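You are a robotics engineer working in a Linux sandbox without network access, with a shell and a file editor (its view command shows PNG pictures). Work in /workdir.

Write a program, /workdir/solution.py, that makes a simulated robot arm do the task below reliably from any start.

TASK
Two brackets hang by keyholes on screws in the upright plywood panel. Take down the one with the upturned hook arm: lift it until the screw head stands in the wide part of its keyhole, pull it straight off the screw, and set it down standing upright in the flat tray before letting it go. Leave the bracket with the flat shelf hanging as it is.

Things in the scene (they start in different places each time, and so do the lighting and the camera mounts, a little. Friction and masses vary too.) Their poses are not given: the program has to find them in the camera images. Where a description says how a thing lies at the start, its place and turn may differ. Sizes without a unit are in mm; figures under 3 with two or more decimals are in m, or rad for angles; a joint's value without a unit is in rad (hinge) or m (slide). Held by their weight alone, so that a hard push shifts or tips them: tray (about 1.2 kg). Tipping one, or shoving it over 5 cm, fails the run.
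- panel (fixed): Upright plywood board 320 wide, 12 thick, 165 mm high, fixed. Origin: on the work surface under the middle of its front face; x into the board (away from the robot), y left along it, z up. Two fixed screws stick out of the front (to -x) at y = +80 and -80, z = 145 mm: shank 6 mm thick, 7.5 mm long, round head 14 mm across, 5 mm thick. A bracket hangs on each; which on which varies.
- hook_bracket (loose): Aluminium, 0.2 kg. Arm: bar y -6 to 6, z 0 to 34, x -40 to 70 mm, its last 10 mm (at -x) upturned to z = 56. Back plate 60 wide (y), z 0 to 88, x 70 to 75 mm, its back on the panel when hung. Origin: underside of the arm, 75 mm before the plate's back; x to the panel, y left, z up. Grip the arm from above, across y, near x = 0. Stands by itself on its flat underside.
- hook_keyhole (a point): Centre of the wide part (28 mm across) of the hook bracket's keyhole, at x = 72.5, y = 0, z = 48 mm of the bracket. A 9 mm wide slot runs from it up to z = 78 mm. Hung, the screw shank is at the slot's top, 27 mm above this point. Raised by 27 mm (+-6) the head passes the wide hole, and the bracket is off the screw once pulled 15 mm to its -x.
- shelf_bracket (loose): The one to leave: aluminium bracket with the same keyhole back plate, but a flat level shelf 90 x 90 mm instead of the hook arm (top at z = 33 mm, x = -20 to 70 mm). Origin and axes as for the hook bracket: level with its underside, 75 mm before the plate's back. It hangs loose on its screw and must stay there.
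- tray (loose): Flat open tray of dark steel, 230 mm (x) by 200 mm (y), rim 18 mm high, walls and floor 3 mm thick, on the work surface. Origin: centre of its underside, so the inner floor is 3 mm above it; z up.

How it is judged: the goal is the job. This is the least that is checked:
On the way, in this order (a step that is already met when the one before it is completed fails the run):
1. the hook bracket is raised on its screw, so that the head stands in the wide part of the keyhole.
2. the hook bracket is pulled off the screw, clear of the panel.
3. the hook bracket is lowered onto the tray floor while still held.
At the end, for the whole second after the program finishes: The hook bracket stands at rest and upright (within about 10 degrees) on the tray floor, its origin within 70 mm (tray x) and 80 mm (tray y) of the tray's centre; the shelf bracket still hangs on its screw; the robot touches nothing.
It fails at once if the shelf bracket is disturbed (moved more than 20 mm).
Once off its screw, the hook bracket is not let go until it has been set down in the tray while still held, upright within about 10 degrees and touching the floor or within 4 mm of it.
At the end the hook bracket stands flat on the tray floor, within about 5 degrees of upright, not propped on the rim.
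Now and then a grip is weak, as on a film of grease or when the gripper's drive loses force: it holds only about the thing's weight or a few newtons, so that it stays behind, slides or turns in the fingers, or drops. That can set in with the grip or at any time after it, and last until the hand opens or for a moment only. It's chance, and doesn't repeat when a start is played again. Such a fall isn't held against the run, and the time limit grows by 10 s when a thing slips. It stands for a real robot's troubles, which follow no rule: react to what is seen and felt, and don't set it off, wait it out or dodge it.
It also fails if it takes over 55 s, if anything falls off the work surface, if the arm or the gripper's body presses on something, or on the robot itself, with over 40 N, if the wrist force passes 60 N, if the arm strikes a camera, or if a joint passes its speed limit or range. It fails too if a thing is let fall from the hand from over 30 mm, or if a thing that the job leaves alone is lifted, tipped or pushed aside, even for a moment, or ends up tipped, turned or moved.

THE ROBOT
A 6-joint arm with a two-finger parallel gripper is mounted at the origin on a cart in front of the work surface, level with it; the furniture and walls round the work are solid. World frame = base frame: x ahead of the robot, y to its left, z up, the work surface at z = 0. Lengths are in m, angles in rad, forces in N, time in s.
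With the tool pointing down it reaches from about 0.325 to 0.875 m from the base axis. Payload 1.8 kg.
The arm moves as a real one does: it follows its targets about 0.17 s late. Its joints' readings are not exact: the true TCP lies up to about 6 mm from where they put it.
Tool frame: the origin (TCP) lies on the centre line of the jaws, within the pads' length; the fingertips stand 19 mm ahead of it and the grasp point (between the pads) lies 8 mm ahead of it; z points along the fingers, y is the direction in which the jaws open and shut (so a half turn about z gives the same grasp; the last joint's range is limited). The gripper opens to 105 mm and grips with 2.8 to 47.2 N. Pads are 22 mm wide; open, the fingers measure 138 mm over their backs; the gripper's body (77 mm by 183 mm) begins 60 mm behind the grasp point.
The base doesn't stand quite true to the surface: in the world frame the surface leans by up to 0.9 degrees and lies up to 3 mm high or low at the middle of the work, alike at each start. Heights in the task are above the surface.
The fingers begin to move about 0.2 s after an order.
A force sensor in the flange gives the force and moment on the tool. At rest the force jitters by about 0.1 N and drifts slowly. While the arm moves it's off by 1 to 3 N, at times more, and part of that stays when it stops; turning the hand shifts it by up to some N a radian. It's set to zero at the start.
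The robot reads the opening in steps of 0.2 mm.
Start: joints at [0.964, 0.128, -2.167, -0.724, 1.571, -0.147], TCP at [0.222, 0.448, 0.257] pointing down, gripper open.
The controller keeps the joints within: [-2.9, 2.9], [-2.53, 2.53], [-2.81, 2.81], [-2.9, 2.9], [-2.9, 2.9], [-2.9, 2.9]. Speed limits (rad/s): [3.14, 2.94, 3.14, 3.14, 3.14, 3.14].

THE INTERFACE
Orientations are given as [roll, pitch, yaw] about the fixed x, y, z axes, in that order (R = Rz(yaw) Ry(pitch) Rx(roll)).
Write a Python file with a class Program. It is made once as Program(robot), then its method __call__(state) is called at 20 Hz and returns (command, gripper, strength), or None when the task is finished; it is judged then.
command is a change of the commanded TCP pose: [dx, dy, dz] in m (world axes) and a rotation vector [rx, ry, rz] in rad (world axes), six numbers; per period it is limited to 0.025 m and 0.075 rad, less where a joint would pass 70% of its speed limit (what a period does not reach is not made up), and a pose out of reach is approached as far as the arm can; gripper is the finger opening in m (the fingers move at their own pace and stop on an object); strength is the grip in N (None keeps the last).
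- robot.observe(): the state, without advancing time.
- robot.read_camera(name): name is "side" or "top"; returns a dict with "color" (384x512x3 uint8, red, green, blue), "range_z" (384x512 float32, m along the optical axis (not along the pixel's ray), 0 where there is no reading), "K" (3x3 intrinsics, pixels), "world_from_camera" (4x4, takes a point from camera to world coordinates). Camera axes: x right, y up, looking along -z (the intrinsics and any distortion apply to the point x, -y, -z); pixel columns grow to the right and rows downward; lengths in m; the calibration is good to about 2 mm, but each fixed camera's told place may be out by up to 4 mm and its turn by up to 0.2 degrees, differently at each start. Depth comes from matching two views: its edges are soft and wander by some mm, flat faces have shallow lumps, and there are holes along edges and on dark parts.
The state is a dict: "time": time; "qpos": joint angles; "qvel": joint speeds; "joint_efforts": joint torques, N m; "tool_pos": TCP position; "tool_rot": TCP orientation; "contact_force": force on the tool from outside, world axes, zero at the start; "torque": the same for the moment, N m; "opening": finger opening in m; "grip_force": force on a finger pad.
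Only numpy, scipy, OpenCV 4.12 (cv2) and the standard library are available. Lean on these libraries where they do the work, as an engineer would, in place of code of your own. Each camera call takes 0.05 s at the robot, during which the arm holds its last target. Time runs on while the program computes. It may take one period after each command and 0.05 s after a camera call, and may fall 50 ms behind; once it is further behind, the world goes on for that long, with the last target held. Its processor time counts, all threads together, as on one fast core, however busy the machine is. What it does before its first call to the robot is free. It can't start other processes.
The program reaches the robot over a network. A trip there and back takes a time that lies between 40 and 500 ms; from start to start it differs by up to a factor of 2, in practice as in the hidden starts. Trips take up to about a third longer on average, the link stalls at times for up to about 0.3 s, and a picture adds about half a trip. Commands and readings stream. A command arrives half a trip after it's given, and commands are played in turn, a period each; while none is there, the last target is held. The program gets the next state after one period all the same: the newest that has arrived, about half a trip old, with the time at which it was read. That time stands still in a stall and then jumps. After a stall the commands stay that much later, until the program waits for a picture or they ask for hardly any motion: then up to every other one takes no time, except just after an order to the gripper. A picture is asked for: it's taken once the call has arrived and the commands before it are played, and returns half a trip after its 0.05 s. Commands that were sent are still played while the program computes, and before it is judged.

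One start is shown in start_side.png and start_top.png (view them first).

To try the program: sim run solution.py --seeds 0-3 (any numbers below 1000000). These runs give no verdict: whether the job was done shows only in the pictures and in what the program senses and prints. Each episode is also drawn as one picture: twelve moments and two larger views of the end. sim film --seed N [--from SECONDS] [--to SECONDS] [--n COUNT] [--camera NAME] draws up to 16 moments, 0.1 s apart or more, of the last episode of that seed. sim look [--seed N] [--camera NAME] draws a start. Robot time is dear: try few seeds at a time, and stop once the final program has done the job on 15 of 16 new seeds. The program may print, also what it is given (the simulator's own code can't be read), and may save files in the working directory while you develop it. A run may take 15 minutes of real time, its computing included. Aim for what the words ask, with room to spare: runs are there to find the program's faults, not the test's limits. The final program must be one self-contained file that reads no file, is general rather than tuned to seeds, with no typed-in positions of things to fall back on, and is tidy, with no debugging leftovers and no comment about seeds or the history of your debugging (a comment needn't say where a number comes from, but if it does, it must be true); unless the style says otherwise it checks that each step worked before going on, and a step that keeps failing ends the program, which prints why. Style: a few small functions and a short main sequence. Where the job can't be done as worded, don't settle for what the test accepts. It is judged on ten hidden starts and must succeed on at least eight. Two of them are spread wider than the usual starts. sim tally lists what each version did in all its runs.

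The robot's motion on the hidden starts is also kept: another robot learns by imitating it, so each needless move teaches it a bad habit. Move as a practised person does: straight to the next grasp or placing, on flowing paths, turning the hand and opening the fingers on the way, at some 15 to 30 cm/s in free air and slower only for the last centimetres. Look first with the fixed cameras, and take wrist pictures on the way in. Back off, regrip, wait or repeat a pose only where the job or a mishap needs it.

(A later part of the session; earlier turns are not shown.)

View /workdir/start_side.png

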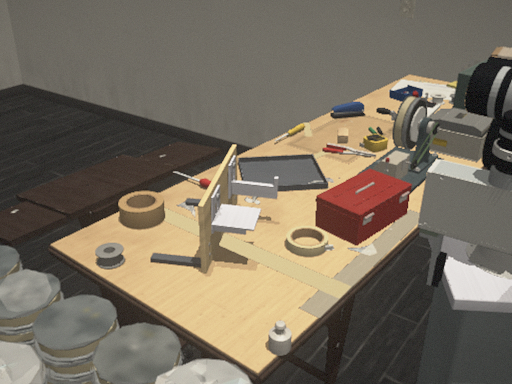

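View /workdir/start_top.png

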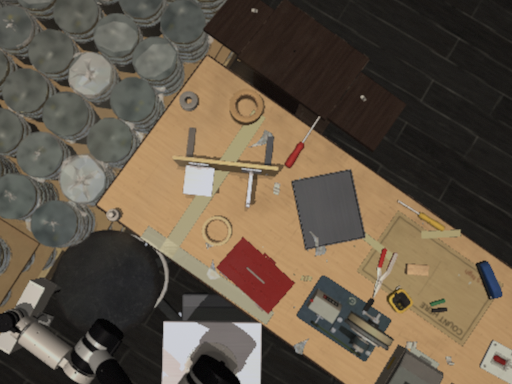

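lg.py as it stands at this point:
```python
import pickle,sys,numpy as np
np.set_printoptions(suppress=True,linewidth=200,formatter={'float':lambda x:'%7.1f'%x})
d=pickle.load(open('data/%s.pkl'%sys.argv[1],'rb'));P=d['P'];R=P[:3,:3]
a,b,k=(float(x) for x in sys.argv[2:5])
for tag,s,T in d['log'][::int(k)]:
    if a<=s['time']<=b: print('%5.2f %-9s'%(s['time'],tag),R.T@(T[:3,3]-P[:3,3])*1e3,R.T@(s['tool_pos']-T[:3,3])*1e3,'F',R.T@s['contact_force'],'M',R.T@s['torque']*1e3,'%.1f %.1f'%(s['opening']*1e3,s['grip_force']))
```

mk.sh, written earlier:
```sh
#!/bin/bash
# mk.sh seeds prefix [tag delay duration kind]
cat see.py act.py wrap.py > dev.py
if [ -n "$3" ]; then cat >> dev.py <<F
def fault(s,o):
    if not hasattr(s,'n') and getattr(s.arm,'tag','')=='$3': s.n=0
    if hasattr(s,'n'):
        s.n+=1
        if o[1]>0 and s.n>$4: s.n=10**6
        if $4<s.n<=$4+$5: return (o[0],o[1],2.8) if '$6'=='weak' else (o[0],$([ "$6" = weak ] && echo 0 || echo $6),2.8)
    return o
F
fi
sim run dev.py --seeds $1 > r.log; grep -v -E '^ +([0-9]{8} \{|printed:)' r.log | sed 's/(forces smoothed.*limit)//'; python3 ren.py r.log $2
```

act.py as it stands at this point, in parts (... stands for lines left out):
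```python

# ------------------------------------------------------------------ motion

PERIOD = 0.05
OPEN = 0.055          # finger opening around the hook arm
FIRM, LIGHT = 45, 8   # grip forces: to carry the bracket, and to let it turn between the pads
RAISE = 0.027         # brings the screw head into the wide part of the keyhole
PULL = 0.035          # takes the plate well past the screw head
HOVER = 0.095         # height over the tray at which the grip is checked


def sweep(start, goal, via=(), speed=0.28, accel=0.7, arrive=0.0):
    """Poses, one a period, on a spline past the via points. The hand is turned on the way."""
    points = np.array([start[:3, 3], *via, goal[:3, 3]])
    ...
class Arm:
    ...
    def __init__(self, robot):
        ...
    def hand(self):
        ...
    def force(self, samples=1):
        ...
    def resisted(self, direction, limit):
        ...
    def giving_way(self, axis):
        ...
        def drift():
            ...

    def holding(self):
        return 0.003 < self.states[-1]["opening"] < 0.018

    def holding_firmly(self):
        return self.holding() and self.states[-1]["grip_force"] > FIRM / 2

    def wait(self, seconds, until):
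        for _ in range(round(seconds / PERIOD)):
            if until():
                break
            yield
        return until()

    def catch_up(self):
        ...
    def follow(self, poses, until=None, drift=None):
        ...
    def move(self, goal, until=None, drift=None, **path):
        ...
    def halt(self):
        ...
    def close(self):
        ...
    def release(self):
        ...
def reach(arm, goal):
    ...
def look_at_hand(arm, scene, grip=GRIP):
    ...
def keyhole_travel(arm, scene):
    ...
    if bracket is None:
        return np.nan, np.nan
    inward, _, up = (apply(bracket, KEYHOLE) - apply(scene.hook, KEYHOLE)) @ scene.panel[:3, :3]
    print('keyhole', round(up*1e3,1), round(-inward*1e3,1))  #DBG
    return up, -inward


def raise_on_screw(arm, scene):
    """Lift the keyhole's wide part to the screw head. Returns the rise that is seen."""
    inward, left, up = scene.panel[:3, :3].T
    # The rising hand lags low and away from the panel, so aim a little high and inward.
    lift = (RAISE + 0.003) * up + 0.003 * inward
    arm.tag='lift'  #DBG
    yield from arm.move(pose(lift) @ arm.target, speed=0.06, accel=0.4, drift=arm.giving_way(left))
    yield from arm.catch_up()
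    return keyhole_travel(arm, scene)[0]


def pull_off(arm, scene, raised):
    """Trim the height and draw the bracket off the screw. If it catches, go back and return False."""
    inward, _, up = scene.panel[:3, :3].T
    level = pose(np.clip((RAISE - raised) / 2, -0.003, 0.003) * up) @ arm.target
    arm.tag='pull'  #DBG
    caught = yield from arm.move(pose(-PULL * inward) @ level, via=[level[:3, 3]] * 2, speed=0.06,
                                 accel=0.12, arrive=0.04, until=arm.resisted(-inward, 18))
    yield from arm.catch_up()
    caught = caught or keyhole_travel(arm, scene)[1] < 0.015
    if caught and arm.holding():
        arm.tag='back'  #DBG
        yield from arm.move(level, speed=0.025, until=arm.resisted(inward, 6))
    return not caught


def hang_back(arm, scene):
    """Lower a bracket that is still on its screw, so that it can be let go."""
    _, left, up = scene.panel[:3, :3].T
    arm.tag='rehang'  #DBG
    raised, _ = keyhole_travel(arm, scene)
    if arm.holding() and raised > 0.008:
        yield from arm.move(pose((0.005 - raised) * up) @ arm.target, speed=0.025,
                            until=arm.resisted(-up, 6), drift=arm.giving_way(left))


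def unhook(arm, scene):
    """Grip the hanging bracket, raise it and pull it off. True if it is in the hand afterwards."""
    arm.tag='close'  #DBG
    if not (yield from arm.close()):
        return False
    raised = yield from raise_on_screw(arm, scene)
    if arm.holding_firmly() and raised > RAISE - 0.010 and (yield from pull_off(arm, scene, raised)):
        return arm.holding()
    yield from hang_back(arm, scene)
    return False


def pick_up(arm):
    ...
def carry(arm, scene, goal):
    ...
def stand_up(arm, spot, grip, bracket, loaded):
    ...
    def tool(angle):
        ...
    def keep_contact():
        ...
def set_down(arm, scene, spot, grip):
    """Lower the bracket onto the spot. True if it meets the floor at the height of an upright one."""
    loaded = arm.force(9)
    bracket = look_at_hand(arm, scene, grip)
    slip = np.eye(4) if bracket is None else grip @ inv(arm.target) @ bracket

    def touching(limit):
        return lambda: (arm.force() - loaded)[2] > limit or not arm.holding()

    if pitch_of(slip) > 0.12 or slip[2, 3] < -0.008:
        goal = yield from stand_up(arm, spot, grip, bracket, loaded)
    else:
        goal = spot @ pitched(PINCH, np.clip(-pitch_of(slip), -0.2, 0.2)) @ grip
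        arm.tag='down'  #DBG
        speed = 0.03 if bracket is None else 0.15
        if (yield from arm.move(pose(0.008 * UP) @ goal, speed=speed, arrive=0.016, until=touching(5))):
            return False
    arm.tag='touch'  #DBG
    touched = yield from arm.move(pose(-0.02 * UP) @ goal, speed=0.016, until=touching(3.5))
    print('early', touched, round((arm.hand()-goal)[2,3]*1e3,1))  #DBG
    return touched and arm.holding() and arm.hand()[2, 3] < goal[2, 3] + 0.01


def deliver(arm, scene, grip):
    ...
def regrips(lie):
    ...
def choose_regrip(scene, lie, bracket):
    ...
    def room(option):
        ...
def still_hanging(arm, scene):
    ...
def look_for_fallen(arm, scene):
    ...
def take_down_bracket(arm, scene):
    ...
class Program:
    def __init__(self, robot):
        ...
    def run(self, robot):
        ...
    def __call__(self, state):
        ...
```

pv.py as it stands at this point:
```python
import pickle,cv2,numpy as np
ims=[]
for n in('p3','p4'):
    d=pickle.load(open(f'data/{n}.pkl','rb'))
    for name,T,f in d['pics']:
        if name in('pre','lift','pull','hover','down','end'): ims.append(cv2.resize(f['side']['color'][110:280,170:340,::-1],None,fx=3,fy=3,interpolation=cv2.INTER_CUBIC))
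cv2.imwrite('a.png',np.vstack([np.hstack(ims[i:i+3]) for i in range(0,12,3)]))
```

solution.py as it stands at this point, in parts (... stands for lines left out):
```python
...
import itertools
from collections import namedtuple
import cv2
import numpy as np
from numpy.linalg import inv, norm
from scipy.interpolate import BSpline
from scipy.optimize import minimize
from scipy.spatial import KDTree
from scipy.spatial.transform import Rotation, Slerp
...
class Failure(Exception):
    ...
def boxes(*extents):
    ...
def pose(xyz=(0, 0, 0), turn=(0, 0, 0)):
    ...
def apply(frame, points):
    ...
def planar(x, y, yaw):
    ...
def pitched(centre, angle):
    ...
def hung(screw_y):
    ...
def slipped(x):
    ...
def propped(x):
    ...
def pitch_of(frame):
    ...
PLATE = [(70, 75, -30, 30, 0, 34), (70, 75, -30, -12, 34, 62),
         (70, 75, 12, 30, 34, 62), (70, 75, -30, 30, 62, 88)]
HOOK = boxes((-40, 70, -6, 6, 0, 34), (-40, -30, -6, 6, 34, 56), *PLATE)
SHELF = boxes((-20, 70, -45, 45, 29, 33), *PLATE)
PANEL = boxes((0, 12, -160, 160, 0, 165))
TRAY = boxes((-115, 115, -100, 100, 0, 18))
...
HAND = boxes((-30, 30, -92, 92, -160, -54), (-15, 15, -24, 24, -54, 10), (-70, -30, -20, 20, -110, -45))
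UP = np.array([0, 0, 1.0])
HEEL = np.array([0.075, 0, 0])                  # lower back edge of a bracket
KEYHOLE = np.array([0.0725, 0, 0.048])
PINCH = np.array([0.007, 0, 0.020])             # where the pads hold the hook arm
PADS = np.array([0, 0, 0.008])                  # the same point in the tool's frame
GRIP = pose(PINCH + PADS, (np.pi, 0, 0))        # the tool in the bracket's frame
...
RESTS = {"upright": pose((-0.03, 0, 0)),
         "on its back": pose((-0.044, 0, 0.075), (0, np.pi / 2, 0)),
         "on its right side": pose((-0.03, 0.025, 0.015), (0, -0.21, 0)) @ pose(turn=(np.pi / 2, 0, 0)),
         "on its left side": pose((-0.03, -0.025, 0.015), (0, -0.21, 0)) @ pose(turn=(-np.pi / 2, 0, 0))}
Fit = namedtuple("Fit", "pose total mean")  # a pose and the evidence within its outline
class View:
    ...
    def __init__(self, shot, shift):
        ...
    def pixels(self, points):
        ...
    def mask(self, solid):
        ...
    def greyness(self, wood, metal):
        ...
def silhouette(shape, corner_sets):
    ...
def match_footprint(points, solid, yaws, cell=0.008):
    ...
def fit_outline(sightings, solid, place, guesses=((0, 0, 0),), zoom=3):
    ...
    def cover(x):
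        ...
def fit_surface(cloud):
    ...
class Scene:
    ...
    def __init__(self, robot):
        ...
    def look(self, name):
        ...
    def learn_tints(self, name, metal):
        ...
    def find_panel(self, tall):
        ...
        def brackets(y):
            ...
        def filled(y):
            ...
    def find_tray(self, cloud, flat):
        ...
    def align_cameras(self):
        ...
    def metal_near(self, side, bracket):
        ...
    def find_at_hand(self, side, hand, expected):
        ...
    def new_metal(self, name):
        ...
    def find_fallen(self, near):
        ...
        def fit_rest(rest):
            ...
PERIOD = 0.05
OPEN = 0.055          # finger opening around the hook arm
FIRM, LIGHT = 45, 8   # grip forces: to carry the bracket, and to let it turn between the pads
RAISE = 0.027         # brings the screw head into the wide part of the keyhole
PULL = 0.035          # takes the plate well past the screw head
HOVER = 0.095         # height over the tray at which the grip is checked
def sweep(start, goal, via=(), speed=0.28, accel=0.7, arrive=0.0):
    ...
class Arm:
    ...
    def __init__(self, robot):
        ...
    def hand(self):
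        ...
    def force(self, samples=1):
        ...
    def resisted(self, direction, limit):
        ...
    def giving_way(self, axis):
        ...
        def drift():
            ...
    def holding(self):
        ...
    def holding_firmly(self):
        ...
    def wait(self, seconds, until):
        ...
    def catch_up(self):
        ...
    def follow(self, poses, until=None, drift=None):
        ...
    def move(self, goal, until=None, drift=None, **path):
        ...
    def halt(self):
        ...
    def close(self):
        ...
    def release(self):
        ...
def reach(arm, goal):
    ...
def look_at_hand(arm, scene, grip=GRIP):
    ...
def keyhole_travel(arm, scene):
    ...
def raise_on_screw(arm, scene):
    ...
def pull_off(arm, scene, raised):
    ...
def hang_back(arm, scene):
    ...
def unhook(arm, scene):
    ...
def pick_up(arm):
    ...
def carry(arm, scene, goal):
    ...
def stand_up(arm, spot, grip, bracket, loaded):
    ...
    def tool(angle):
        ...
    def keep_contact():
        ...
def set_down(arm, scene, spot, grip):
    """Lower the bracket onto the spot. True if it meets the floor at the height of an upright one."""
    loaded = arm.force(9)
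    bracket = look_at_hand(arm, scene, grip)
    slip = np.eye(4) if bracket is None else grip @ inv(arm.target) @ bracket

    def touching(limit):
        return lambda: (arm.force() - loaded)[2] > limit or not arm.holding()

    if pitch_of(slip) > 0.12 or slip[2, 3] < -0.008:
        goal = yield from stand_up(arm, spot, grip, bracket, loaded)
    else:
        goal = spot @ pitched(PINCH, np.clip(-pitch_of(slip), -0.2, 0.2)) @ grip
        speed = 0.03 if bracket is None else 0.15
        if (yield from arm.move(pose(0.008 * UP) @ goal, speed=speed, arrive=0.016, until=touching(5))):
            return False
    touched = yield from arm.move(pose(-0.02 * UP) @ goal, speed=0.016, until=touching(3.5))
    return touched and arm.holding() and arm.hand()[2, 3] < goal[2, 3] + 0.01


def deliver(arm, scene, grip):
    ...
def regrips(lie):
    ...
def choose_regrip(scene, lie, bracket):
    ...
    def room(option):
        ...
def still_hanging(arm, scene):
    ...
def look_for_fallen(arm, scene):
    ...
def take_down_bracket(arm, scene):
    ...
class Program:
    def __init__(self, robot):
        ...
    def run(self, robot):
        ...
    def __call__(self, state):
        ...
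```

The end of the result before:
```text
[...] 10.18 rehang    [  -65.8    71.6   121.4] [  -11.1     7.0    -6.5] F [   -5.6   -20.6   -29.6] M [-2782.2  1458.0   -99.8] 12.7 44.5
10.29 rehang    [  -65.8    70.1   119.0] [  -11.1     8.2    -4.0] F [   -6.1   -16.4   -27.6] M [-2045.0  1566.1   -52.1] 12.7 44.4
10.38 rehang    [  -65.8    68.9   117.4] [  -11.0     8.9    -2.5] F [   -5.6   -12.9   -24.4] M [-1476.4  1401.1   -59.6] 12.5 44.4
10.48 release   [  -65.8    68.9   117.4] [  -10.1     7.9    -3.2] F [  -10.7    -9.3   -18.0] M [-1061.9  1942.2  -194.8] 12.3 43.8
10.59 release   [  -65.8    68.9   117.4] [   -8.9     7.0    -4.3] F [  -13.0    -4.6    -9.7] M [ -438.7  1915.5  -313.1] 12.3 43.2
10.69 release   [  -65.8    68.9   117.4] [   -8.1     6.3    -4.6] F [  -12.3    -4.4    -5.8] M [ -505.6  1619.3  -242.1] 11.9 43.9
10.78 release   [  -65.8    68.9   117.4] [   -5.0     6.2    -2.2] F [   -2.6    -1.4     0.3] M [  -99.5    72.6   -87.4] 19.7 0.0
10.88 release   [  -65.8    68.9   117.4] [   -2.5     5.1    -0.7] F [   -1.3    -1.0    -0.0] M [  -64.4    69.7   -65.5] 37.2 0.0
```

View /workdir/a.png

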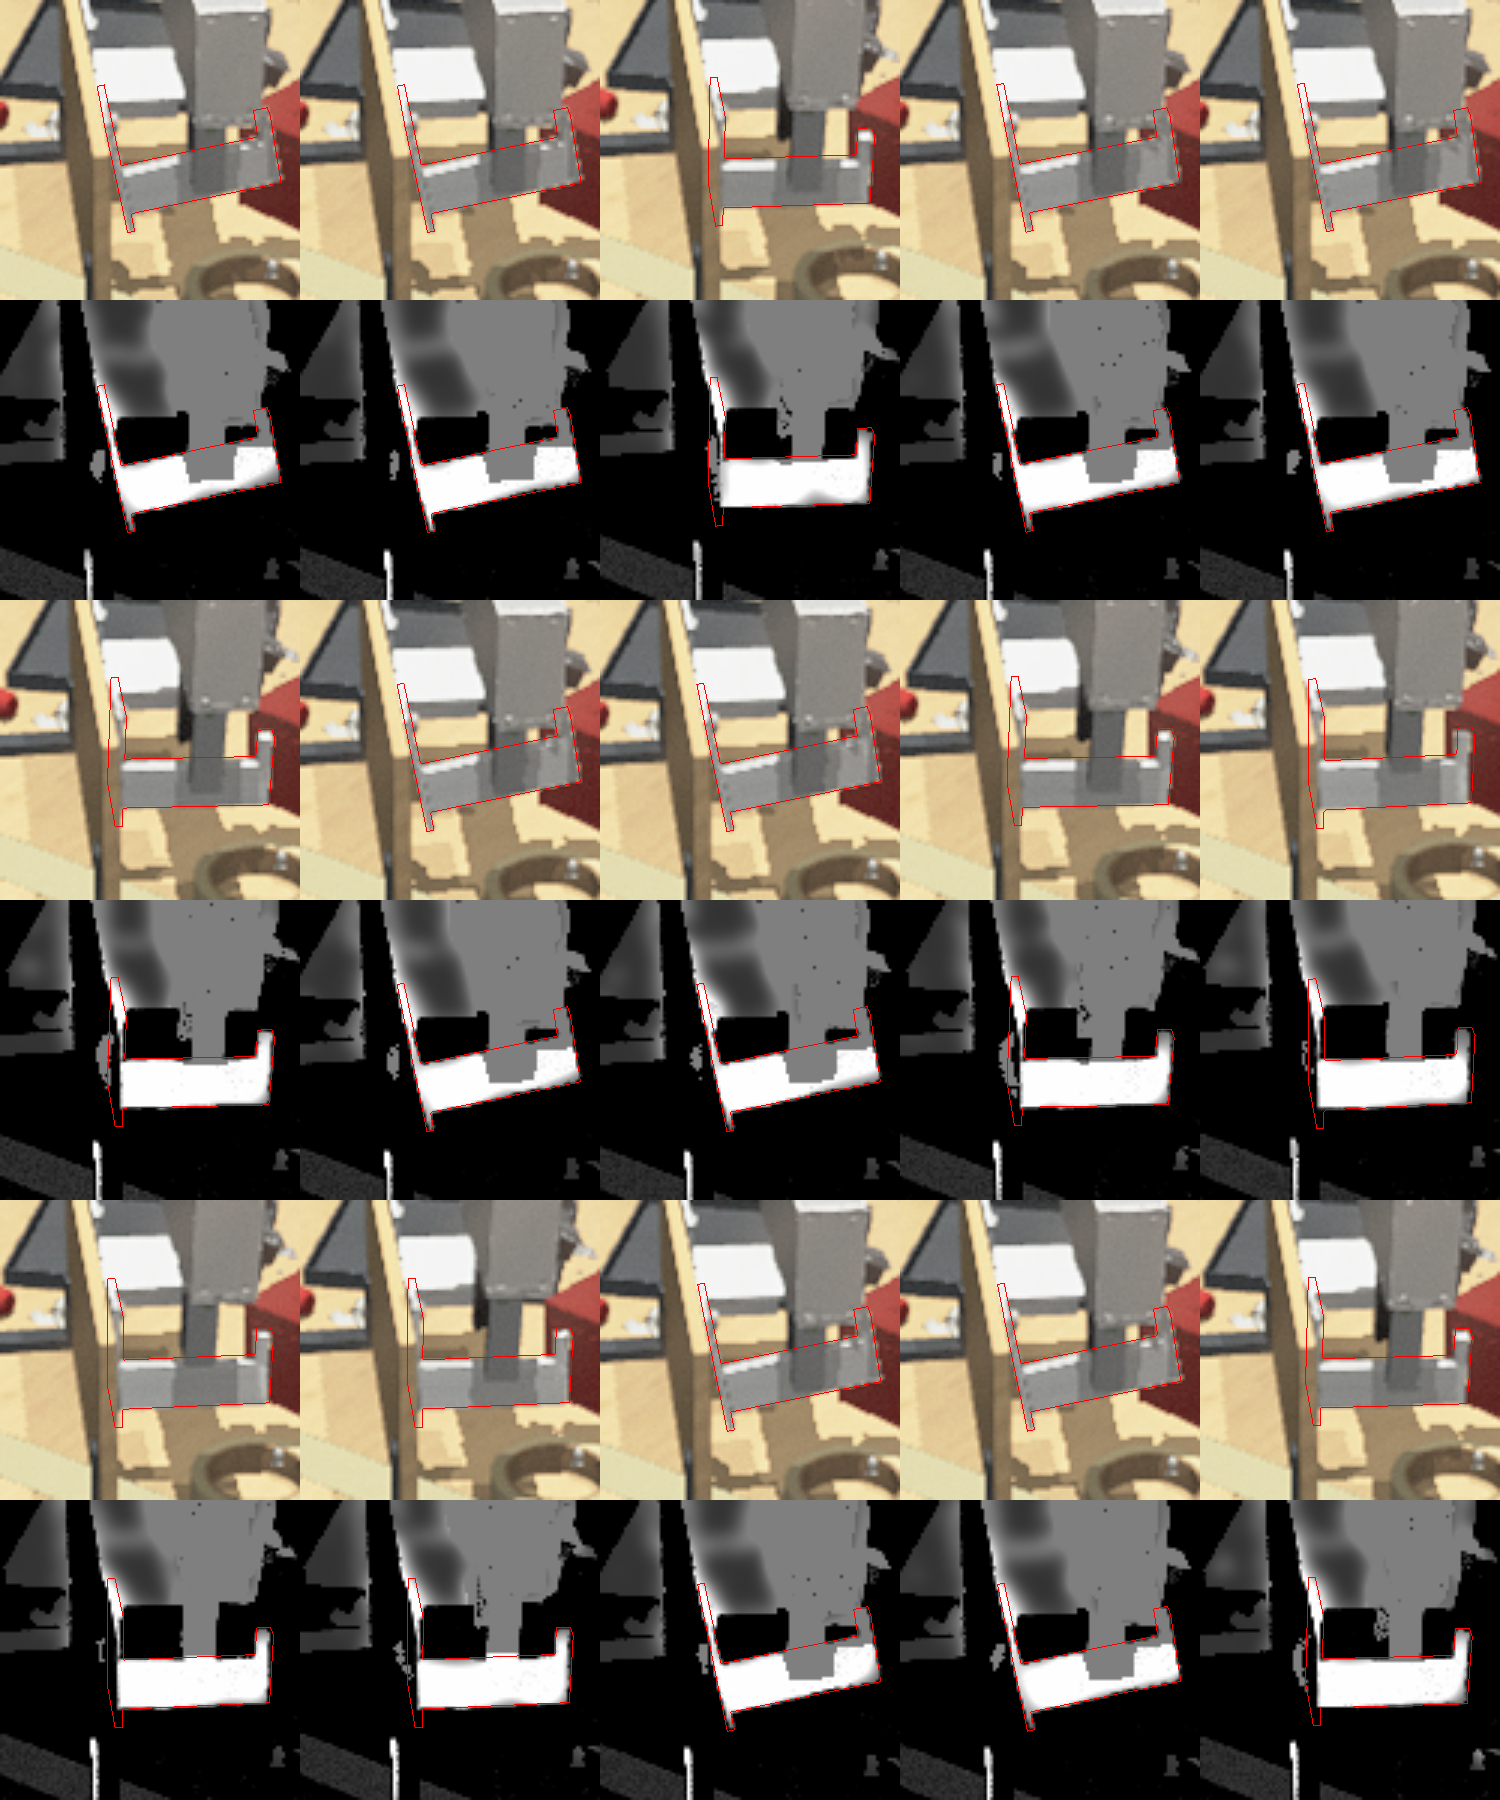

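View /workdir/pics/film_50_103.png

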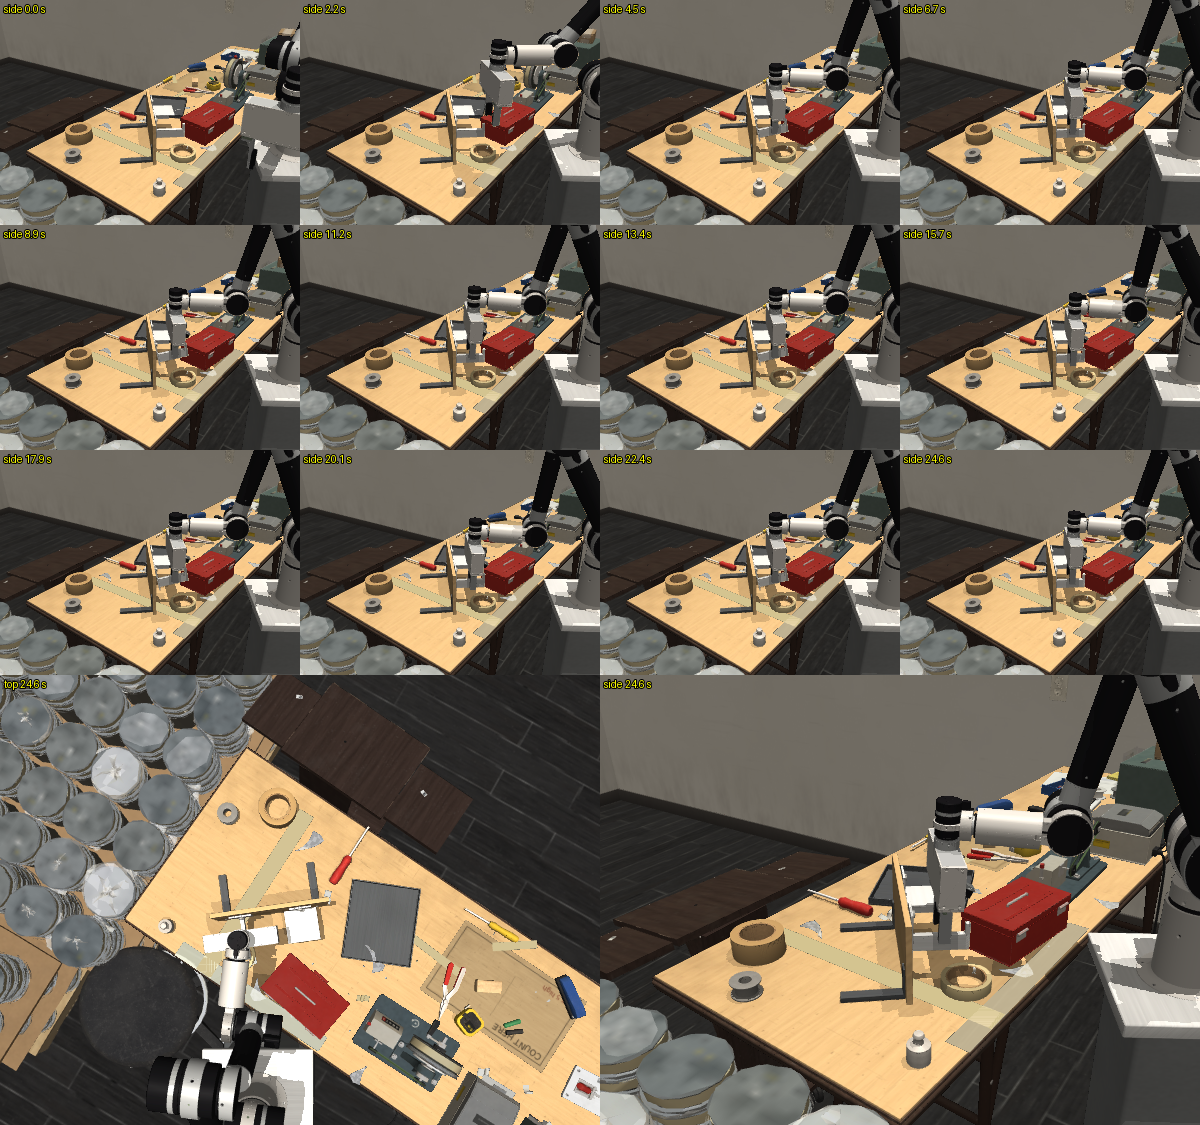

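```bash
cd /workdir; python3 - <<'E'
def rep(s,a,b):
    assert a in s,a
    return s.replace(a,b)
s=open('act.py').read()
a=s.index("def raise_on_screw");b=s.index("    yield from arm.catch_up()\n    return keyhole_travel(arm, scene)[0]")
s=s[:a]+'''def centre_on_screw(arm, scene):
    """If the grip presses the slot's side on the screw, where it would bind, yield until it is free."""
    def push():
        return (arm.force(3) - arm.unloaded) @ left

    left = scene.panel[:3, 1]
    yield from arm.wait(0.1)
    print('push', round(push(),1), arm.states[-1]['opening']); arm.tag='centre'  #DBG
    if abs(push()) > 2.5:
        way = np.sign(push())
        yield from arm.move(pose(0.02 * way * left) @ arm.target, speed=0.014, until=lambda: way * push() < 1.5)


def raise_on_screw(arm, scene):
    """Lift the keyhole's wide part to the screw head. Returns the rise that is seen."""
    inward, left, up = scene.panel[:3, :3].T
    # The rising hand lags low and away from the panel, so aim a little high and inward.
    goal = pose((RAISE + 0.003) * up + 0.003 * inward) @ arm.target
    arm.tag='lift'  #DBG
    yield from arm.move(goal, via=[arm.target[:3, 3] + 0.006 * up + 0.005 * inward], speed=0.06, accel=0.4,
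                        until=arm.resisted(up, 15), drift=arm.giving_way(left))
'''+s[b:]
s=rep(s,"def wait(self, seconds, until):","def wait(self, seconds, until=lambda: False):")
s=rep(s,"    raised = yield from raise_on_screw","    yield from centre_on_screw(arm, scene)\n    raised = yield from raise_on_screw")
open('act.py','w').write(s)
E
cat > st.py <<'E'
import pickle,sys,numpy as np
for n in sys.argv[1:]:
    d=pickle.load(open(f'data/{n}.pkl','rb'));R=d['P'][:3,:3];L=d['log']
    i=[t for t,_,_ in L].index('close');F0=np.median([s['contact_force'] for t,s,T in L[i+3:i+8]],0)
    i=[t for t,_,_ in L].index('lift');out=[n]
    for tag in('lift','pull'):
        F=np.array([(s['contact_force']-F0)@R for t,s,T in L[i:i+60] if t==tag])
        if len(F): out+=[tag,F.min(0).round(),F.max(0).round()]
    print(*out)
E
python3 st.py r{14..23} e10 e21 d19 side10 back23 sideb16; for s in 103 10 18; do ./mk.sh $s h; done; python3 st.py h103 h10 h18; python3 lg.py h103 3.4 7 2
```

```text
r14 lift [-6. -6. -5.] [-0.  0.  3.] pull [-11.  -1.  -5.] [ 1.  1. -2.]
r15 lift [-0. -4. -6.] [12.  1.  3.] pull [-0. -1. -4.] [ 9.  0. -2.]
r16 lift [-3.  1. -5.] [1. 6. 5.] pull [-4. -0. -3.] [ 1.  1. -2.]
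r17 lift [-6. -0. -5.] [11.  1.  7.] pull [-6. -0. -4.] [ 0.  1. -2.]
r18 lift [-0. -7. -6.] [ 9. -2.  5.] pull [-0. -5. -5.] [ 8.  0. -2.]
r19 lift [-3. -8. -6.] [10.  5.  7.] pull [-0. -1. -3.] [ 8. -0. -1.]
r20 lift [-2. -4. -7.] [ 7. 10.  6.] pull [-9. -1. -4.] [ 5.  1. -2.]
r21 lift [-4. -8. -4.] [ 5. -1.  5.] pull [-0. -1. -2.] [ 1.  1. -0.]
r22 lift [-2. -2. -4.] [13.  1.  6.] pull [-0. -0. -3.] [ 7.  1. -2.]
r23 lift [-7. -2. -4.] [-0.  1.  6.] pull [-10.  -0.  -6.] [ 1.  1. -2.]
e10 lift [-0. -3. -4.] [12.  1.  5.] pull [-9. -1. -4.] [ 5.  1. -2.]
e21 lift [-4. -9. -4.] [ 5. -1.  5.] pull [-9. -1. -4.] [ 1.  1. -1.]
d19 lift [-2. -7. -5.] [8. 6. 7.] pull [-10.  -1.  -5.] [ 2. -0. -1.]
side10 lift [ 0. -1. -5.] [12.  1.  5.] pull [-0. -1. -4.] [ 7.  0. -2.]
back23 lift [-11.  -2.  -6.] [-0.  1.  6.] pull [-14.  -0.  -7.] [ 1.  1. -2.]
sideb16 lift [-6. -5. -6.] [1. 6. 5.] pull [-8. -0. -5.] [ 0.  1. -2.]
seed 103: ran (14.03 s, 0.33 s of it while the program computed)
  peaks : {'wrist_N': 11.69, 'joint_speed': 0.27}
    panel [0.85, 0.67] [ 0.542 -0.032] 8 0.86
    tray 0.94 [ 0.514 -0.349]
    gap [-4.  -0.7  6.6] 0.57
    push -6.2 0.012663
    sight [-4.1 -8.1] 0.0 0.41
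    keyhole 23.1 0.2
    sight [-1.8 -6.6] 1.8 0.48
    keyhole 24.6 32.0
    sight [-2.9 -0.1] -0.2 0.38
    early True 1.2
seed 103 drawn, picture: /workdir/pics/film_52_103.png
1 run
seed 10: ran (13.35 s, 0.26 s of it while the program computed)
  peaks : {'wrist_N': 16.39, 'joint_speed': 0.2}
    panel [0.93, 0.48] [0.611 0.029] -5 0.84
    tray 0.95 [ 0.466 -0.35 ]
    gap [-0.5  0.1 -1.1] 0.79
    push -2.3 0.011859
    sight [-1.7 -5.3] 1.9 0.61
    keyhole 22.5 -2.4
    sight [-1.6 -3.7] 1.9 0.5
    keyhole 26.4 32.5
    sight [-2.4 -2.3] 1.1 0.39
    early True 3.2
seed 10 drawn, picture: /workdir/pics/film_53_10.png
1 run
seed 18: ran (17.08 s, 0.33 s of it while the program computed)
  peaks : {'wrist_N': 14.91, 'joint_speed': 0.26}
    panel [0.49, 0.82] [0.56 0.11] 1 0.91
    tray 0.96 [ 0.626 -0.244]
    gap [-1.2 -0.1  3.3] 0.76
    push -2.7 0.011859
    sight [ -4.8 -32.4] -1.0 0.76
    keyhole -0.7 1.2
    sight [ -4.9 -32.1] -0.5 0.74
    keyhole -0.9 1.0
    sight [-0.4  0.4] -1.1 0.77
    The bracket stayed on its screw.
    push -4.7 0.011859
    sight [-2.3 -4.5] -0.3 0.57
    keyhole 27.0 -1.4
    sight [ 2.8 -4.5] -0.3 0.48
    keyhole 27.3 28.5
    sight [-6.6 -3. ] 6.2 0.43
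    early True 5.7
seed 18 drawn, picture: /workdir/pics/film_54_18.png
1 run
h103 lift [ 0. -0. -4.] [9. 3. 6.] pull [-11.  -2.  -4.] [ 1.  1. -1.]
h10 lift [ 3. -3. -4.] [13.  3. 10.] pull [-4. -2. -4.] [10.  1. -1.]
h18 lift [-1. -1. -2.] [0. 1. 1.]
 3.41 close     [  -68.8    80.0    95.9] [    1.0     0.0     3.0] F [   -2.0    -1.5     0.3] M [  -91.5    84.4   -91.0] 52.9 0.0
 3.49 close     [  -68.8    80.0    95.9] [    1.0     0.1     2.7] F [   -1.6    -1.6    -0.1] M [  -85.5    92.9   -81.5] 40.4 0.0
 3.60 close     [  -68.8    80.0    95.9] [    0.9     0.1     2.4] F [   -2.0    -1.8     0.6] M [ -134.1   100.8   -88.9] 20.3 0.2
 3.71 close     [  -68.8    80.0    95.9] [    1.0    -0.3     2.1] F [   -3.8    -7.9     2.8] M [ -959.0   293.6  -383.6] 12.7 42.3
 3.80 centre    [  -68.8    78.7    95.9] [    1.0     1.0     2.1] F [   -2.7    -7.3     3.5] M [ -901.6   255.4  -350.9] 12.7 42.2
 3.90 centre    [  -68.8    77.3    95.9] [    1.0     2.3     2.1] F [   -3.4    -7.7     3.4] M [ -897.6   273.7  -339.6] 12.7 42.2
 4.00 centre    [  -68.8    75.9    95.9] [    1.0     3.7     2.1] F [   -2.9    -7.7     3.5] M [ -904.0   268.8  -356.8] 12.7 42.2
 4.09 centre    [  -68.8    74.5    95.9] [    1.0     4.6     2.1] F [   -1.4    -4.8     0.8] M [ -491.3   -76.5  -275.8] 12.5 41.9
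 4.21 centre    [  -68.8    73.1    95.9] [    0.9     4.6     2.1] F [    0.4    -3.9     1.5] M [ -400.0  -300.4  -223.2] 12.3 42.6
 4.29 centre    [  -68.8    71.7    95.9] [    0.9     5.0     1.9] F [    3.2    -4.2     4.4] M [ -413.2  -921.4  -199.7] 12.1 43.4
 4.40 centre    [  -68.2    74.6    97.3] [    0.2     0.9     0.3] F [    4.4    -2.0     4.7] M [ -164.4 -1051.7   -74.5] 11.9 44.0
 4.50 lift      [  -67.1    74.6    99.0] [   -1.0    -0.0    -1.5] F [    5.0     0.5     3.7] M [  165.1 -1083.2    97.1] 11.9 44.4
 4.60 lift      [  -65.5    74.7   104.0] [   -2.7    -1.0    -6.5] F [    5.7     0.6     3.8] M [  202.2 -1175.2   106.7] 11.9 44.6
 4.70 lift      [  -64.8    74.8   109.6] [   -3.4    -1.1   -12.1] F [    5.7     0.4     4.0] M [  150.7 -1165.8    65.5] 11.9 44.6
 4.81 lift      [  -64.6    74.8   115.4] [   -3.7    -1.1   -17.8] F [    7.7    -0.1     6.1] M [  118.5 -1543.8    75.2] 11.9 44.6
 4.90 lift      [  -64.8    74.8   120.9] [   -4.3    -1.0   -22.1] F [    5.9    -1.0    -2.2] M [   33.6  -857.6    18.6] 11.9 44.6
 5.00 lift      [  -65.0    74.8   124.8] [   -4.3    -0.9   -21.9] F [    4.3    -1.5    -3.0] M [  -76.6  -640.4   -39.0] 11.9 44.8
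 5.10 lift      [  -65.2    74.8   126.9] [   -4.0    -0.9   -18.5] F [    2.3    -2.1    -2.3] M [  -76.9  -444.2   -61.3] 11.9 44.8
 5.20 lift      [  -65.2    74.8   127.3] [   -3.7    -0.9   -13.0] F [   -1.2    -1.9    -1.8] M [  -68.2    93.4   -61.0] 11.9 44.8
 5.58 pull      [  -65.3    74.8   127.9] [   -1.5    -0.5    -1.5] F [   -8.6    -3.7    -1.3] M [ -417.3  1444.2   -12.7] 11.9 44.8
 5.61 pull      [  -66.9    74.8   128.7] [    0.1    -0.5    -2.3] F [   -8.3    -3.0    -1.2] M [ -413.1  1431.0   -38.1] 11.9 44.8
 5.61 pull      [  -69.9    74.8   129.0] [    3.2    -0.5    -2.6] F [   -8.3    -3.0    -1.2] M [ -413.1  1431.0   -38.1] 11.9 44.8
 5.88 pull      [  -74.2    74.8   129.1] [    7.5    -0.1    -2.4] F [   -7.0    -1.9    -2.8] M [ -205.7  1234.3    22.2] 11.9 44.8
 5.97 pull      [  -79.6    74.8   129.2] [   12.9     0.0    -2.1] F [   -7.0    -1.8    -3.1] M [ -193.1  1316.0    35.3] 11.9 44.8
 6.05 pull      [  -85.6    74.8   129.2] [   18.9     0.0    -1.6] F [   -8.8    -1.5    -3.4] M [  -71.5  1650.5   114.0] 11.9 44.8
 6.18 pull      [  -91.0    74.8   129.2] [   24.3     0.1    -0.0] F [   -7.0    -1.7    -3.4] M [  -50.6  1231.5    69.2] 11.9 44.8
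 6.28 pull      [  -95.9    74.8   129.2] [   27.2     0.6     1.3] F [   -1.4    -1.6    -1.6] M [  -76.3    89.0   -70.5] 11.9 44.8
 6.38 pull      [ -100.2    74.8   129.2] [   26.4     1.9     1.5] F [   -1.0    -1.5    -2.7] M [  -70.8    98.9   -72.3] 11.9 44.8
 6.47 pull      [ -100.2    74.8   129.2] [   19.8     3.2     1.2] F [   -0.9    -1.0    -1.8] M [  -43.0   120.1   -68.3] 11.9 44.8
 6.58 pull      [ -100.2    74.8   129.2] [   13.6     2.6     1.1] F [   -1.4    -1.9    -1.6] M [  -80.8   128.3   -76.0] 11.9 44.8
 6.68 carry     [ -100.2    74.8   131.7] [    7.6     1.6    -1.5] F [   -1.7    -1.9    -1.7] M [  -69.6   123.4   -75.8] 11.9 44.8
```

```bash
cd /workdir; python3 - <<'E'
s=open('act.py').read()
a="        goal = spot @ pitched(PINCH, np.clip(-pitch_of(slip), -0.2, 0.2)) @ grip\n";assert a in s
s=s.replace(a,"        # A tilt this small may be partly the camera's error, so only half of it is turned back.\n        goal = spot @ pitched(PINCH, min(-pitch_of(slip) / 2, 0.2)) @ grip\n")
open('act.py','w').write(s)
E
cat see.py act.py | grep -v '#DBG' > solution.py
cat > fin.py <<'E'
import re,sys,cv2,numpy as np
ims=[]
for s,p in re.findall(r'seed (\d+) drawn, picture: (\S+)',open(sys.argv[1]).read()):
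    im=cv2.imread(p);t=np.hstack([im[800:1010,150:470],im[815:1025,770:1040]]);t=cv2.resize(t,None,fx=1.5,fy=1.5,interpolation=cv2.INTER_CUBIC)
    cv2.putText(t,s,(5,20),0,.7,(255,0,0),2);ims.append(t)
cv2.imwrite('a.png',np.vstack([np.hstack(ims[i:i+2]) for i in range(0,len(ims),2)]))
E
sim run solution.py --seeds 200-207 > f2.log; grep -v drawn f2.log| sed 's/(forces smoothed.*limit)//'; python3 fin.py f2.log
```

View /workdir/a.png

```text
seed 200: ran (13.62 s, 0.17 s of it while the program computed)
  peaks : {'wrist_N': 34.43, 'joint_speed': 0.18}
seed 201: ran (12.31 s, 0.13 s of it while the program computed)
  peaks : {'wrist_N': 24.19, 'joint_speed': 0.21}
seed 202: ran (12.39 s, 0.07 s of it while the program computed)
  peaks : {'wrist_N': 13.08, 'joint_speed': 0.29}
seed 203: ran (14.26 s, 0.18 s of it while the program computed)
  peaks : {'wrist_N': 24.32, 'joint_speed': 0.2}
seed 204: ran (13.59 s, 0.18 s of it while the program computed)
  peaks : {'wrist_N': 29.48, 'joint_speed': 0.22}
seed 205: ran (12.37 s, 0.27 s of it while the program computed)
  peaks : {'wrist_N': 22.01, 'joint_speed': 0.2}
seed 206: ran (13.56 s, 0.1 s of it while the program computed)
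  peaks : {'wrist_N': 17.74, 'joint_speed': 0.21}
seed 207: ran (12.7 s, 0.23 s of it while the program computed)
  peaks : {'wrist_N': 22.34, 'joint_speed': 0.18}
8 run
```

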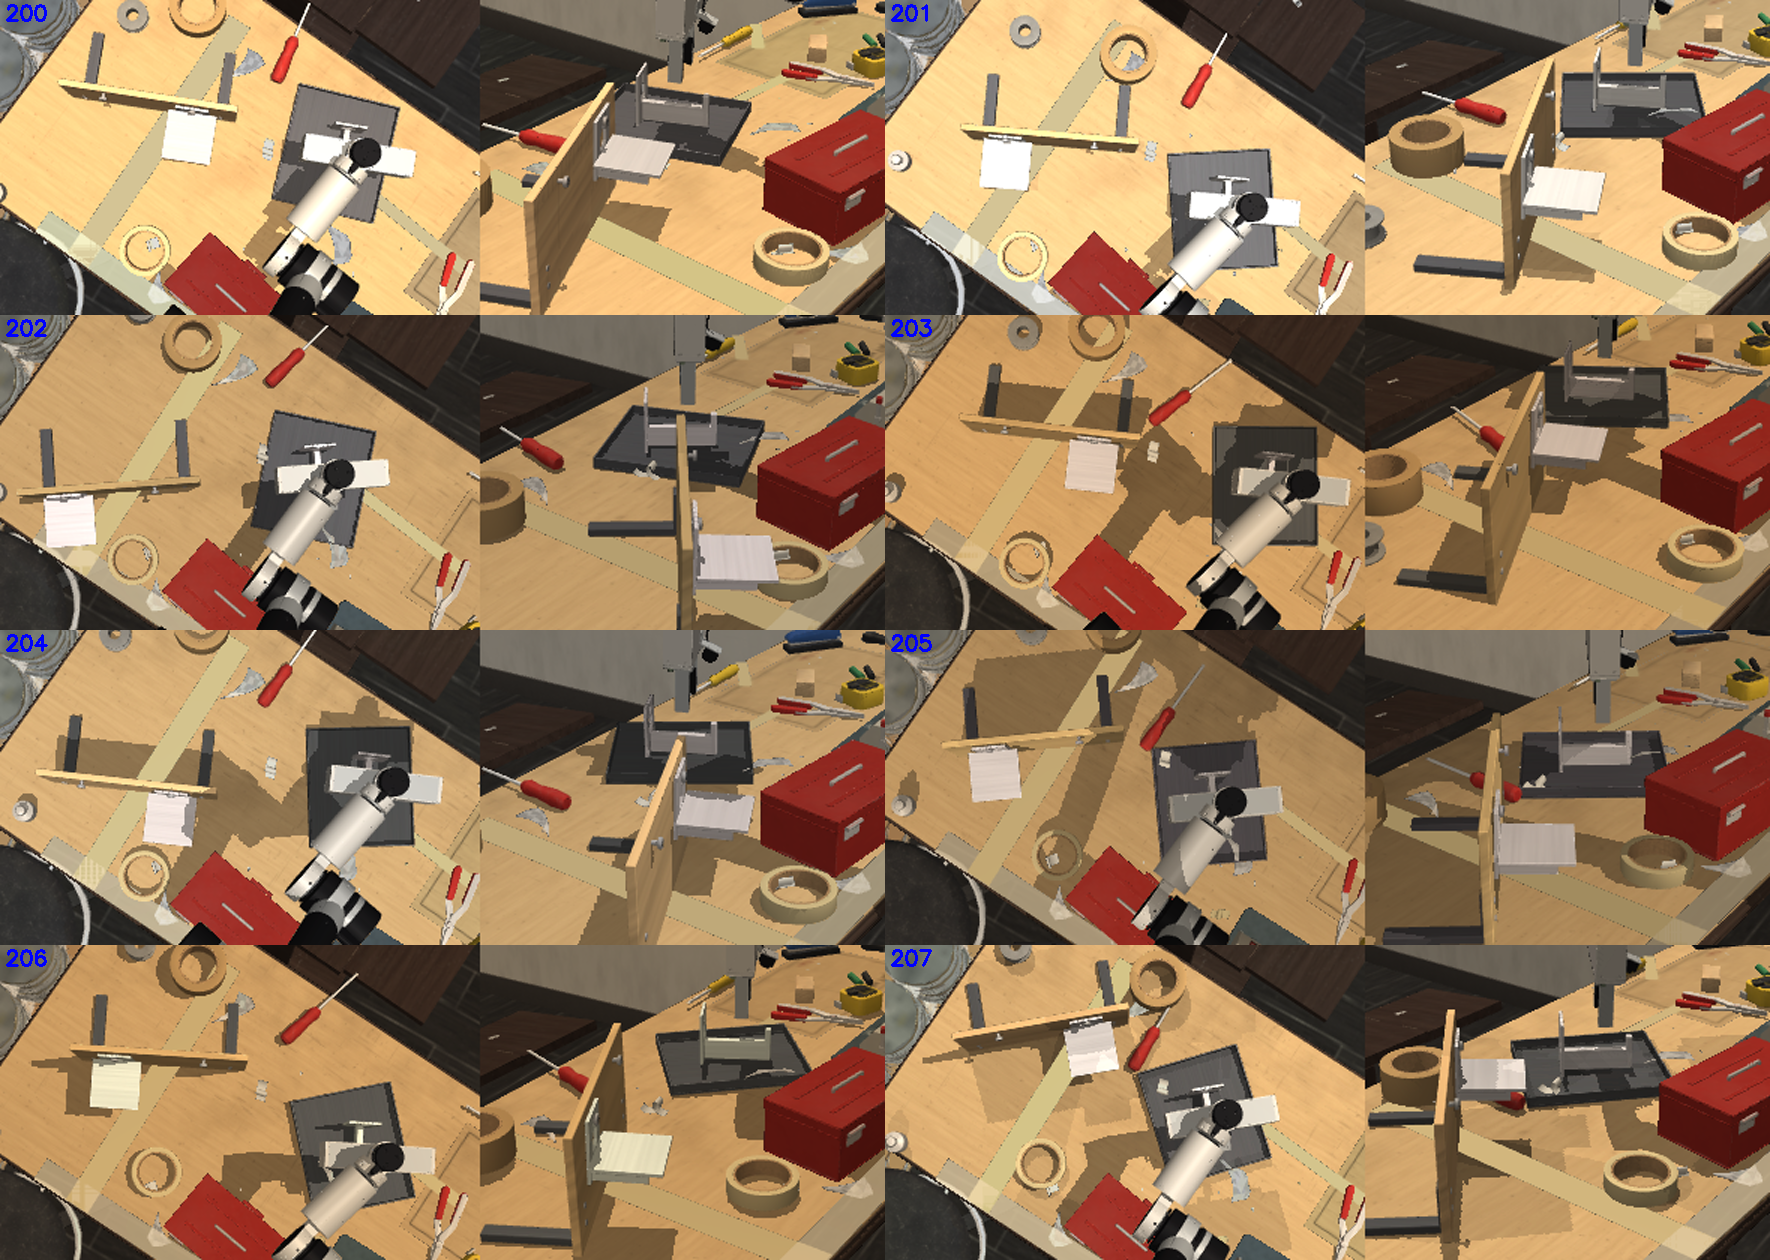

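```bash
cd /workdir; ./mk.sh 200 h; ./mk.sh 204 h; python3 st.py h200 h204; python3 lg.py h200 3.5 6.5 2
```

```text
seed 200: ran (13.98 s, 0.28 s of it while the program computed)
  peaks : {'wrist_N': 33.39, 'joint_speed': 0.18}
    panel [0.9, 0.48] [0.658 0.017] -8 0.8
    tray 0.89 [ 0.578 -0.341]
    gap [ 1.7 -0.2 -5.5] 0.8
    push 3.4 0.012060000000000001
    sight [-2.8 -0.7] -1.0 0.38
    keyhole 31.5 -0.3
    sight [0.4 2.3] -0.4 0.41
    keyhole 31.7 31.3
    sight [-3.9  7.7] 3.2 0.37
    early True 0.4
seed 200 drawn, picture: /workdir/pics/film_63_200.png
1 run
seed 204: ran (13.84 s, 0.19 s of it while the program computed)
  peaks : {'wrist_N': 30.09, 'joint_speed': 0.22}
    panel [0.94, 0.52] [0.549 0.058] -6 0.86
    tray 0.96 [ 0.554 -0.38 ]
    gap [-7.7  0.9  1.3] 0.81
    push 0.1 0.011859
    sight [-2.5 -3.4] 1.0 0.55
    keyhole 25.4 -1.1
    sight [ 1.6 -0.7] 0.7 0.51
    keyhole 29.4 30.0
    sight [-2.8  3.7] 2.9 0.43
    early True -1.4
seed 204 drawn, picture: /workdir/pics/film_64_204.png
1 run
h200 lift [-25.  -9.  -5.] [-2.  6. 22.] pull [-8. -1. -4.] [ 1.  1. -2.]
h204 lift [-3. -1. -6.] [7. 6. 6.] pull [-13.  -0.  -5.] [ 4.  1. -2.]
 3.57 close     [  -68.8    80.0    95.9] [    0.5     0.8     2.2] F [   -0.7     1.6    -0.1] M [  185.2   209.7    31.7] 15.5 0.5
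 3.67 close     [  -68.8    80.0    95.9] [    0.6     1.0     2.0] F [    0.4     3.8     1.3] M [  507.6  -117.4   242.2] 12.1 44.0
 3.77 centre    [  -68.8    81.3    95.9] [    0.7    -0.2     1.8] F [   -0.9     4.9     4.9] M [  660.9   100.5   225.6] 12.1 44.0
 3.87 centre    [  -68.8    82.7    95.9] [    0.6    -1.6     1.8] F [   -1.3     4.9     5.0] M [  677.7   101.0   246.1] 12.1 44.0
 3.97 centre    [  -68.8    84.1    95.9] [    0.6    -3.0     1.8] F [   -1.2     5.0     4.9] M [  674.1   106.1   238.2] 12.1 44.0
 4.07 centre    [  -68.8    85.5    95.9] [    0.6    -4.4     1.8] F [   -1.3     4.7     5.5] M [  678.2   110.8   237.0] 12.1 44.0
 4.17 centre    [  -68.8    86.9    95.9] [    0.7    -5.7     1.7] F [   -6.2     5.7     6.2] M [  854.3  1083.5   234.8] 12.1 44.0
 4.27 centre    [  -68.8    88.3    95.9] [    0.8    -7.0     1.5] F [  -15.8     5.7    13.7] M [  842.6  2617.1   258.3] 12.1 44.0
 4.36 centre    [  -68.8    89.7    95.9] [    0.8    -8.3     1.5] F [  -18.9     4.0    15.0] M [  479.3  3167.1   254.4] 12.1 44.0
 4.46 centre    [  -68.2    83.5    97.0] [    0.2    -1.7     0.3] F [  -21.3    -3.4    16.5] M [ -842.2  3601.4   131.7] 11.9 44.0
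 4.57 lift      [  -67.1    83.2    98.7] [   -1.0    -0.8    -1.6] F [  -22.8    -6.5    16.4] M [-1363.8  3999.1    13.4] 11.9 44.2
 4.67 lift      [  -65.5    82.5   103.7] [   -2.6     0.1    -6.7] F [  -24.8    -8.6    17.7] M [-1633.4  4264.9    -0.2] 11.9 44.3
 4.77 lift      [  -64.8    81.8   109.3] [   -3.3     0.8   -12.4] F [  -19.7    -6.7    17.8] M [-1419.4  3345.9    -3.5] 11.9 44.5
 4.87 lift      [  -64.6    81.2   115.1] [   -3.4     1.5   -18.2] F [  -23.6    -7.1    21.5] M [-1430.6  3892.2   -43.3] 11.9 44.6
 4.97 lift      [  -64.8    80.9   120.6] [   -3.1     2.0   -22.3] F [   -1.6    -0.1    -2.5] M [  -15.7   437.1    47.7] 11.9 44.6
 5.07 lift      [  -65.0    80.9   124.5] [   -2.6     1.5   -22.2] F [   -3.7     2.4    -3.9] M [  344.8   814.6   135.1] 11.9 44.7
 5.17 lift      [  -65.2    81.0   126.6] [   -2.3     1.1   -17.4] F [   -5.5     6.0    -4.9] M [  672.5  1545.6   184.1] 11.9 44.7
 5.26 lift      [  -65.2    81.2   127.0] [   -2.3     0.5   -11.8] F [   -8.4     0.8    -4.1] M [   26.8  1903.3    66.0] 11.9 44.6
 5.61 pull      [  -65.3    81.2   126.3] [   -2.2     0.2    -3.1] F [   -7.3     0.2    -3.4] M [    9.4  1706.4    85.8] 11.9 44.6
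 5.72 pull      [  -66.8    81.2   125.3] [   -0.7     0.2    -2.1] F [   -7.4     0.3    -3.6] M [   -0.4  1688.4    83.4] 11.9 44.6
 5.82 pull      [  -69.8    81.2   125.0] [    2.3     0.2    -1.8] F [   -7.4    -0.2    -3.7] M [   11.6  1683.2   100.1] 11.9 44.6
 5.91 pull      [  -74.1    81.2   124.8] [    6.6     0.2    -1.6] F [   -7.2    -0.3    -3.8] M [    2.9  1697.5    95.6] 11.9 44.6
 6.02 pull      [  -79.6    81.2   124.8] [   12.1     0.2    -1.5] F [   -6.4     0.3    -3.8] M [   34.3  1530.1    88.7] 11.9 44.6
 6.11 pull      [  -85.5    81.2   124.7] [   17.5     0.0     0.0] F [    0.5     0.1    -1.8] M [    1.2   -16.6    -4.6] 11.9 44.6
 6.22 pull      [  -91.0    81.2   124.7] [   18.2    -0.8     1.0] F [    0.5     0.7    -2.0] M [    0.5    42.0    18.4] 11.9 44.6
 6.32 pull      [  -95.9    81.2   124.7] [   17.0    -2.0     1.3] F [    0.6     0.6    -2.5] M [   -3.6    52.4     7.4] 11.9 44.6
 6.42 pull      [ -100.2    81.2   124.7] [   15.5    -3.0     1.5] F [    0.0     0.2    -2.3] M [   -7.8    51.8     2.0] 11.9 44.6
```

```bash
cd /workdir; python3 - <<'E'
def rep(s,a,b):
    assert a in s,a
    return s.replace(a,b)
s=open('act.py').read()
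s=rep(s,'''    left = scene.panel[:3, 1]
    yield from arm.wait(0.1)
''','''    _, left, up = scene.panel[:3, :3].T
    yield from arm.move(pose(TAKE_UP * up) @ arm.target, arrive=0.04)
''')
s=rep(s,"def wait(self, seconds, until=lambda: False):","def wait(self, seconds, until):")
s=rep(s,"PULL = 0.035 ","TAKE_UP = 0.003       # the first part of that rise, which only takes the bracket's weight\nPULL = 0.035 ")
s=rep(s,"pose((RAISE + 0.003) * up + 0.003 * inward)","pose((RAISE - TAKE_UP + 0.002) * up + 0.002 * inward)")
s=rep(s,"0.006 * up + 0.005 * inward","0.005 * up + 0.004 * inward")
s=rep(s,"arrive=0.016","arrive=0.012");s=rep(s,"speed=0.016","speed=0.012")
open('act.py','w').write(s)
E
for s in 200 103 10; do ./mk.sh $s h | grep -E 'seed.*ran|stopped|peaks|push|keyhole|early|The|Stop'; done; python3 st.py h200 h103 h10; python3 lg.py h200 3.6 5.3 2
```

```text
seed 200: ran (14.12 s, 0.28 s of it while the program computed)
  peaks : {'wrist_N': 15.28, 'joint_speed': 0.18}
    push 3.4 0.012060000000000001
    keyhole 28.4 0.6
    keyhole 30.3 32.6
    early True 0.1
seed 103: ran (18.94 s, 0.45 s of it while the program computed)
  peaks : {'wrist_N': 9.36, 'joint_speed': 0.28}
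    push -5.6 0.012663
    keyhole 16.3 3.2
    keyhole 18.3 2.8
    The bracket stayed on its screw.
    push -6.0 0.012663
    keyhole 19.0 2.3
    keyhole 24.2 30.8
    early True -0.4
seed 10: ran (13.39 s, 0.26 s of it while the program computed)
  peaks : {'wrist_N': 12.16, 'joint_speed': 0.2}
    push -2.3 0.011859
    keyhole 20.3 -1.9
    keyhole 25.8 32.8
    early True 4.5
h200 lift [-13.  -5.  -3.] [-0.  1.  8.] pull [-8. -1. -4.] [ 1.  0. -1.]
h103 lift [-2.  0. -3.] [2. 2. 1.]
h10 lift [ 3. -3. -4.] [13.  2.  6.] pull [-2. -2. -4.] [10.  1. -1.]
 3.67 close     [  -68.8    80.0    98.9] [    0.6     1.0    -1.0] F [    0.4     3.8     1.3] M [  507.6  -117.4   242.2] 12.1 44.0
 3.77 centre    [  -68.8    81.3    98.9] [    0.7    -0.2    -1.2] F [   -0.9     4.9     4.9] M [  661.2    92.2   225.8] 12.1 44.0
 3.87 centre    [  -68.8    82.7    98.9] [    0.6    -1.6    -1.2] F [   -1.2     4.8     4.6] M [  660.8    85.4   248.0] 12.1 44.0
 3.97 centre    [  -68.8    84.1    98.9] [    0.6    -3.0    -1.2] F [   -1.1     4.9     4.5] M [  657.3    90.8   240.1] 12.1 44.0
 4.07 centre    [  -68.8    85.5    98.9] [    0.6    -4.4    -1.2] F [   -1.2     4.6     5.0] M [  661.3    95.6   239.0] 12.1 44.0
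 4.17 centre    [  -68.8    86.9    98.9] [    0.7    -5.7    -1.3] F [   -4.6     5.5     4.6] M [  806.0   802.5   254.5] 12.1 44.0
 4.27 centre    [  -68.8    88.3    98.9] [    0.8    -7.1    -1.3] F [   -9.0     6.2     6.0] M [  939.5  1405.3   295.7] 12.1 44.0
 4.36 centre    [  -68.8    89.7    98.9] [    0.8    -8.4    -1.3] F [  -12.6     6.6     8.4] M [  957.5  2013.6   331.9] 12.1 44.0
 4.46 centre    [  -68.2    83.5    97.7] [    0.2    -1.7    -0.3] F [  -11.7    -0.4     7.6] M [ -304.8  1877.1   178.4] 11.9 44.0
 4.57 lift      [  -67.1    83.4    99.7] [   -1.0    -1.0    -2.2] F [  -11.0    -2.7     6.3] M [ -612.6  1888.9    54.8] 11.9 44.1
 4.67 lift      [  -65.9    83.2   105.1] [   -2.3    -0.3    -7.6] F [  -11.7    -4.1     5.9] M [ -742.3  1965.5    32.0] 11.9 44.3
 4.77 lift      [  -65.6    82.9   111.0] [   -2.6    -0.0   -13.5] F [  -11.3    -4.0     5.8] M [ -827.5  1926.0   -24.4] 11.9 44.3
 4.87 lift      [  -65.7    82.6   116.9] [   -2.4     0.3   -19.5] F [   -9.8    -2.1     7.5] M [ -482.4  1530.3    57.7] 11.9 44.4
 4.97 lift      [  -66.0    82.6   121.1] [   -1.9     0.5   -22.0] F [   -0.4    -0.2    -2.2] M [  -17.5   149.7    21.1] 11.9 44.4
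 5.07 lift      [  -66.2    82.6   123.3] [   -1.5     0.6   -18.4] F [   -3.0    -0.2    -3.0] M [   -6.7   616.1    51.1] 11.9 44.4
 5.17 lift      [  -66.2    82.6   123.7] [   -1.4     0.7   -11.0] F [   -5.3     1.1    -2.9] M [  -21.7  1401.2    38.9] 11.9 44.4
```

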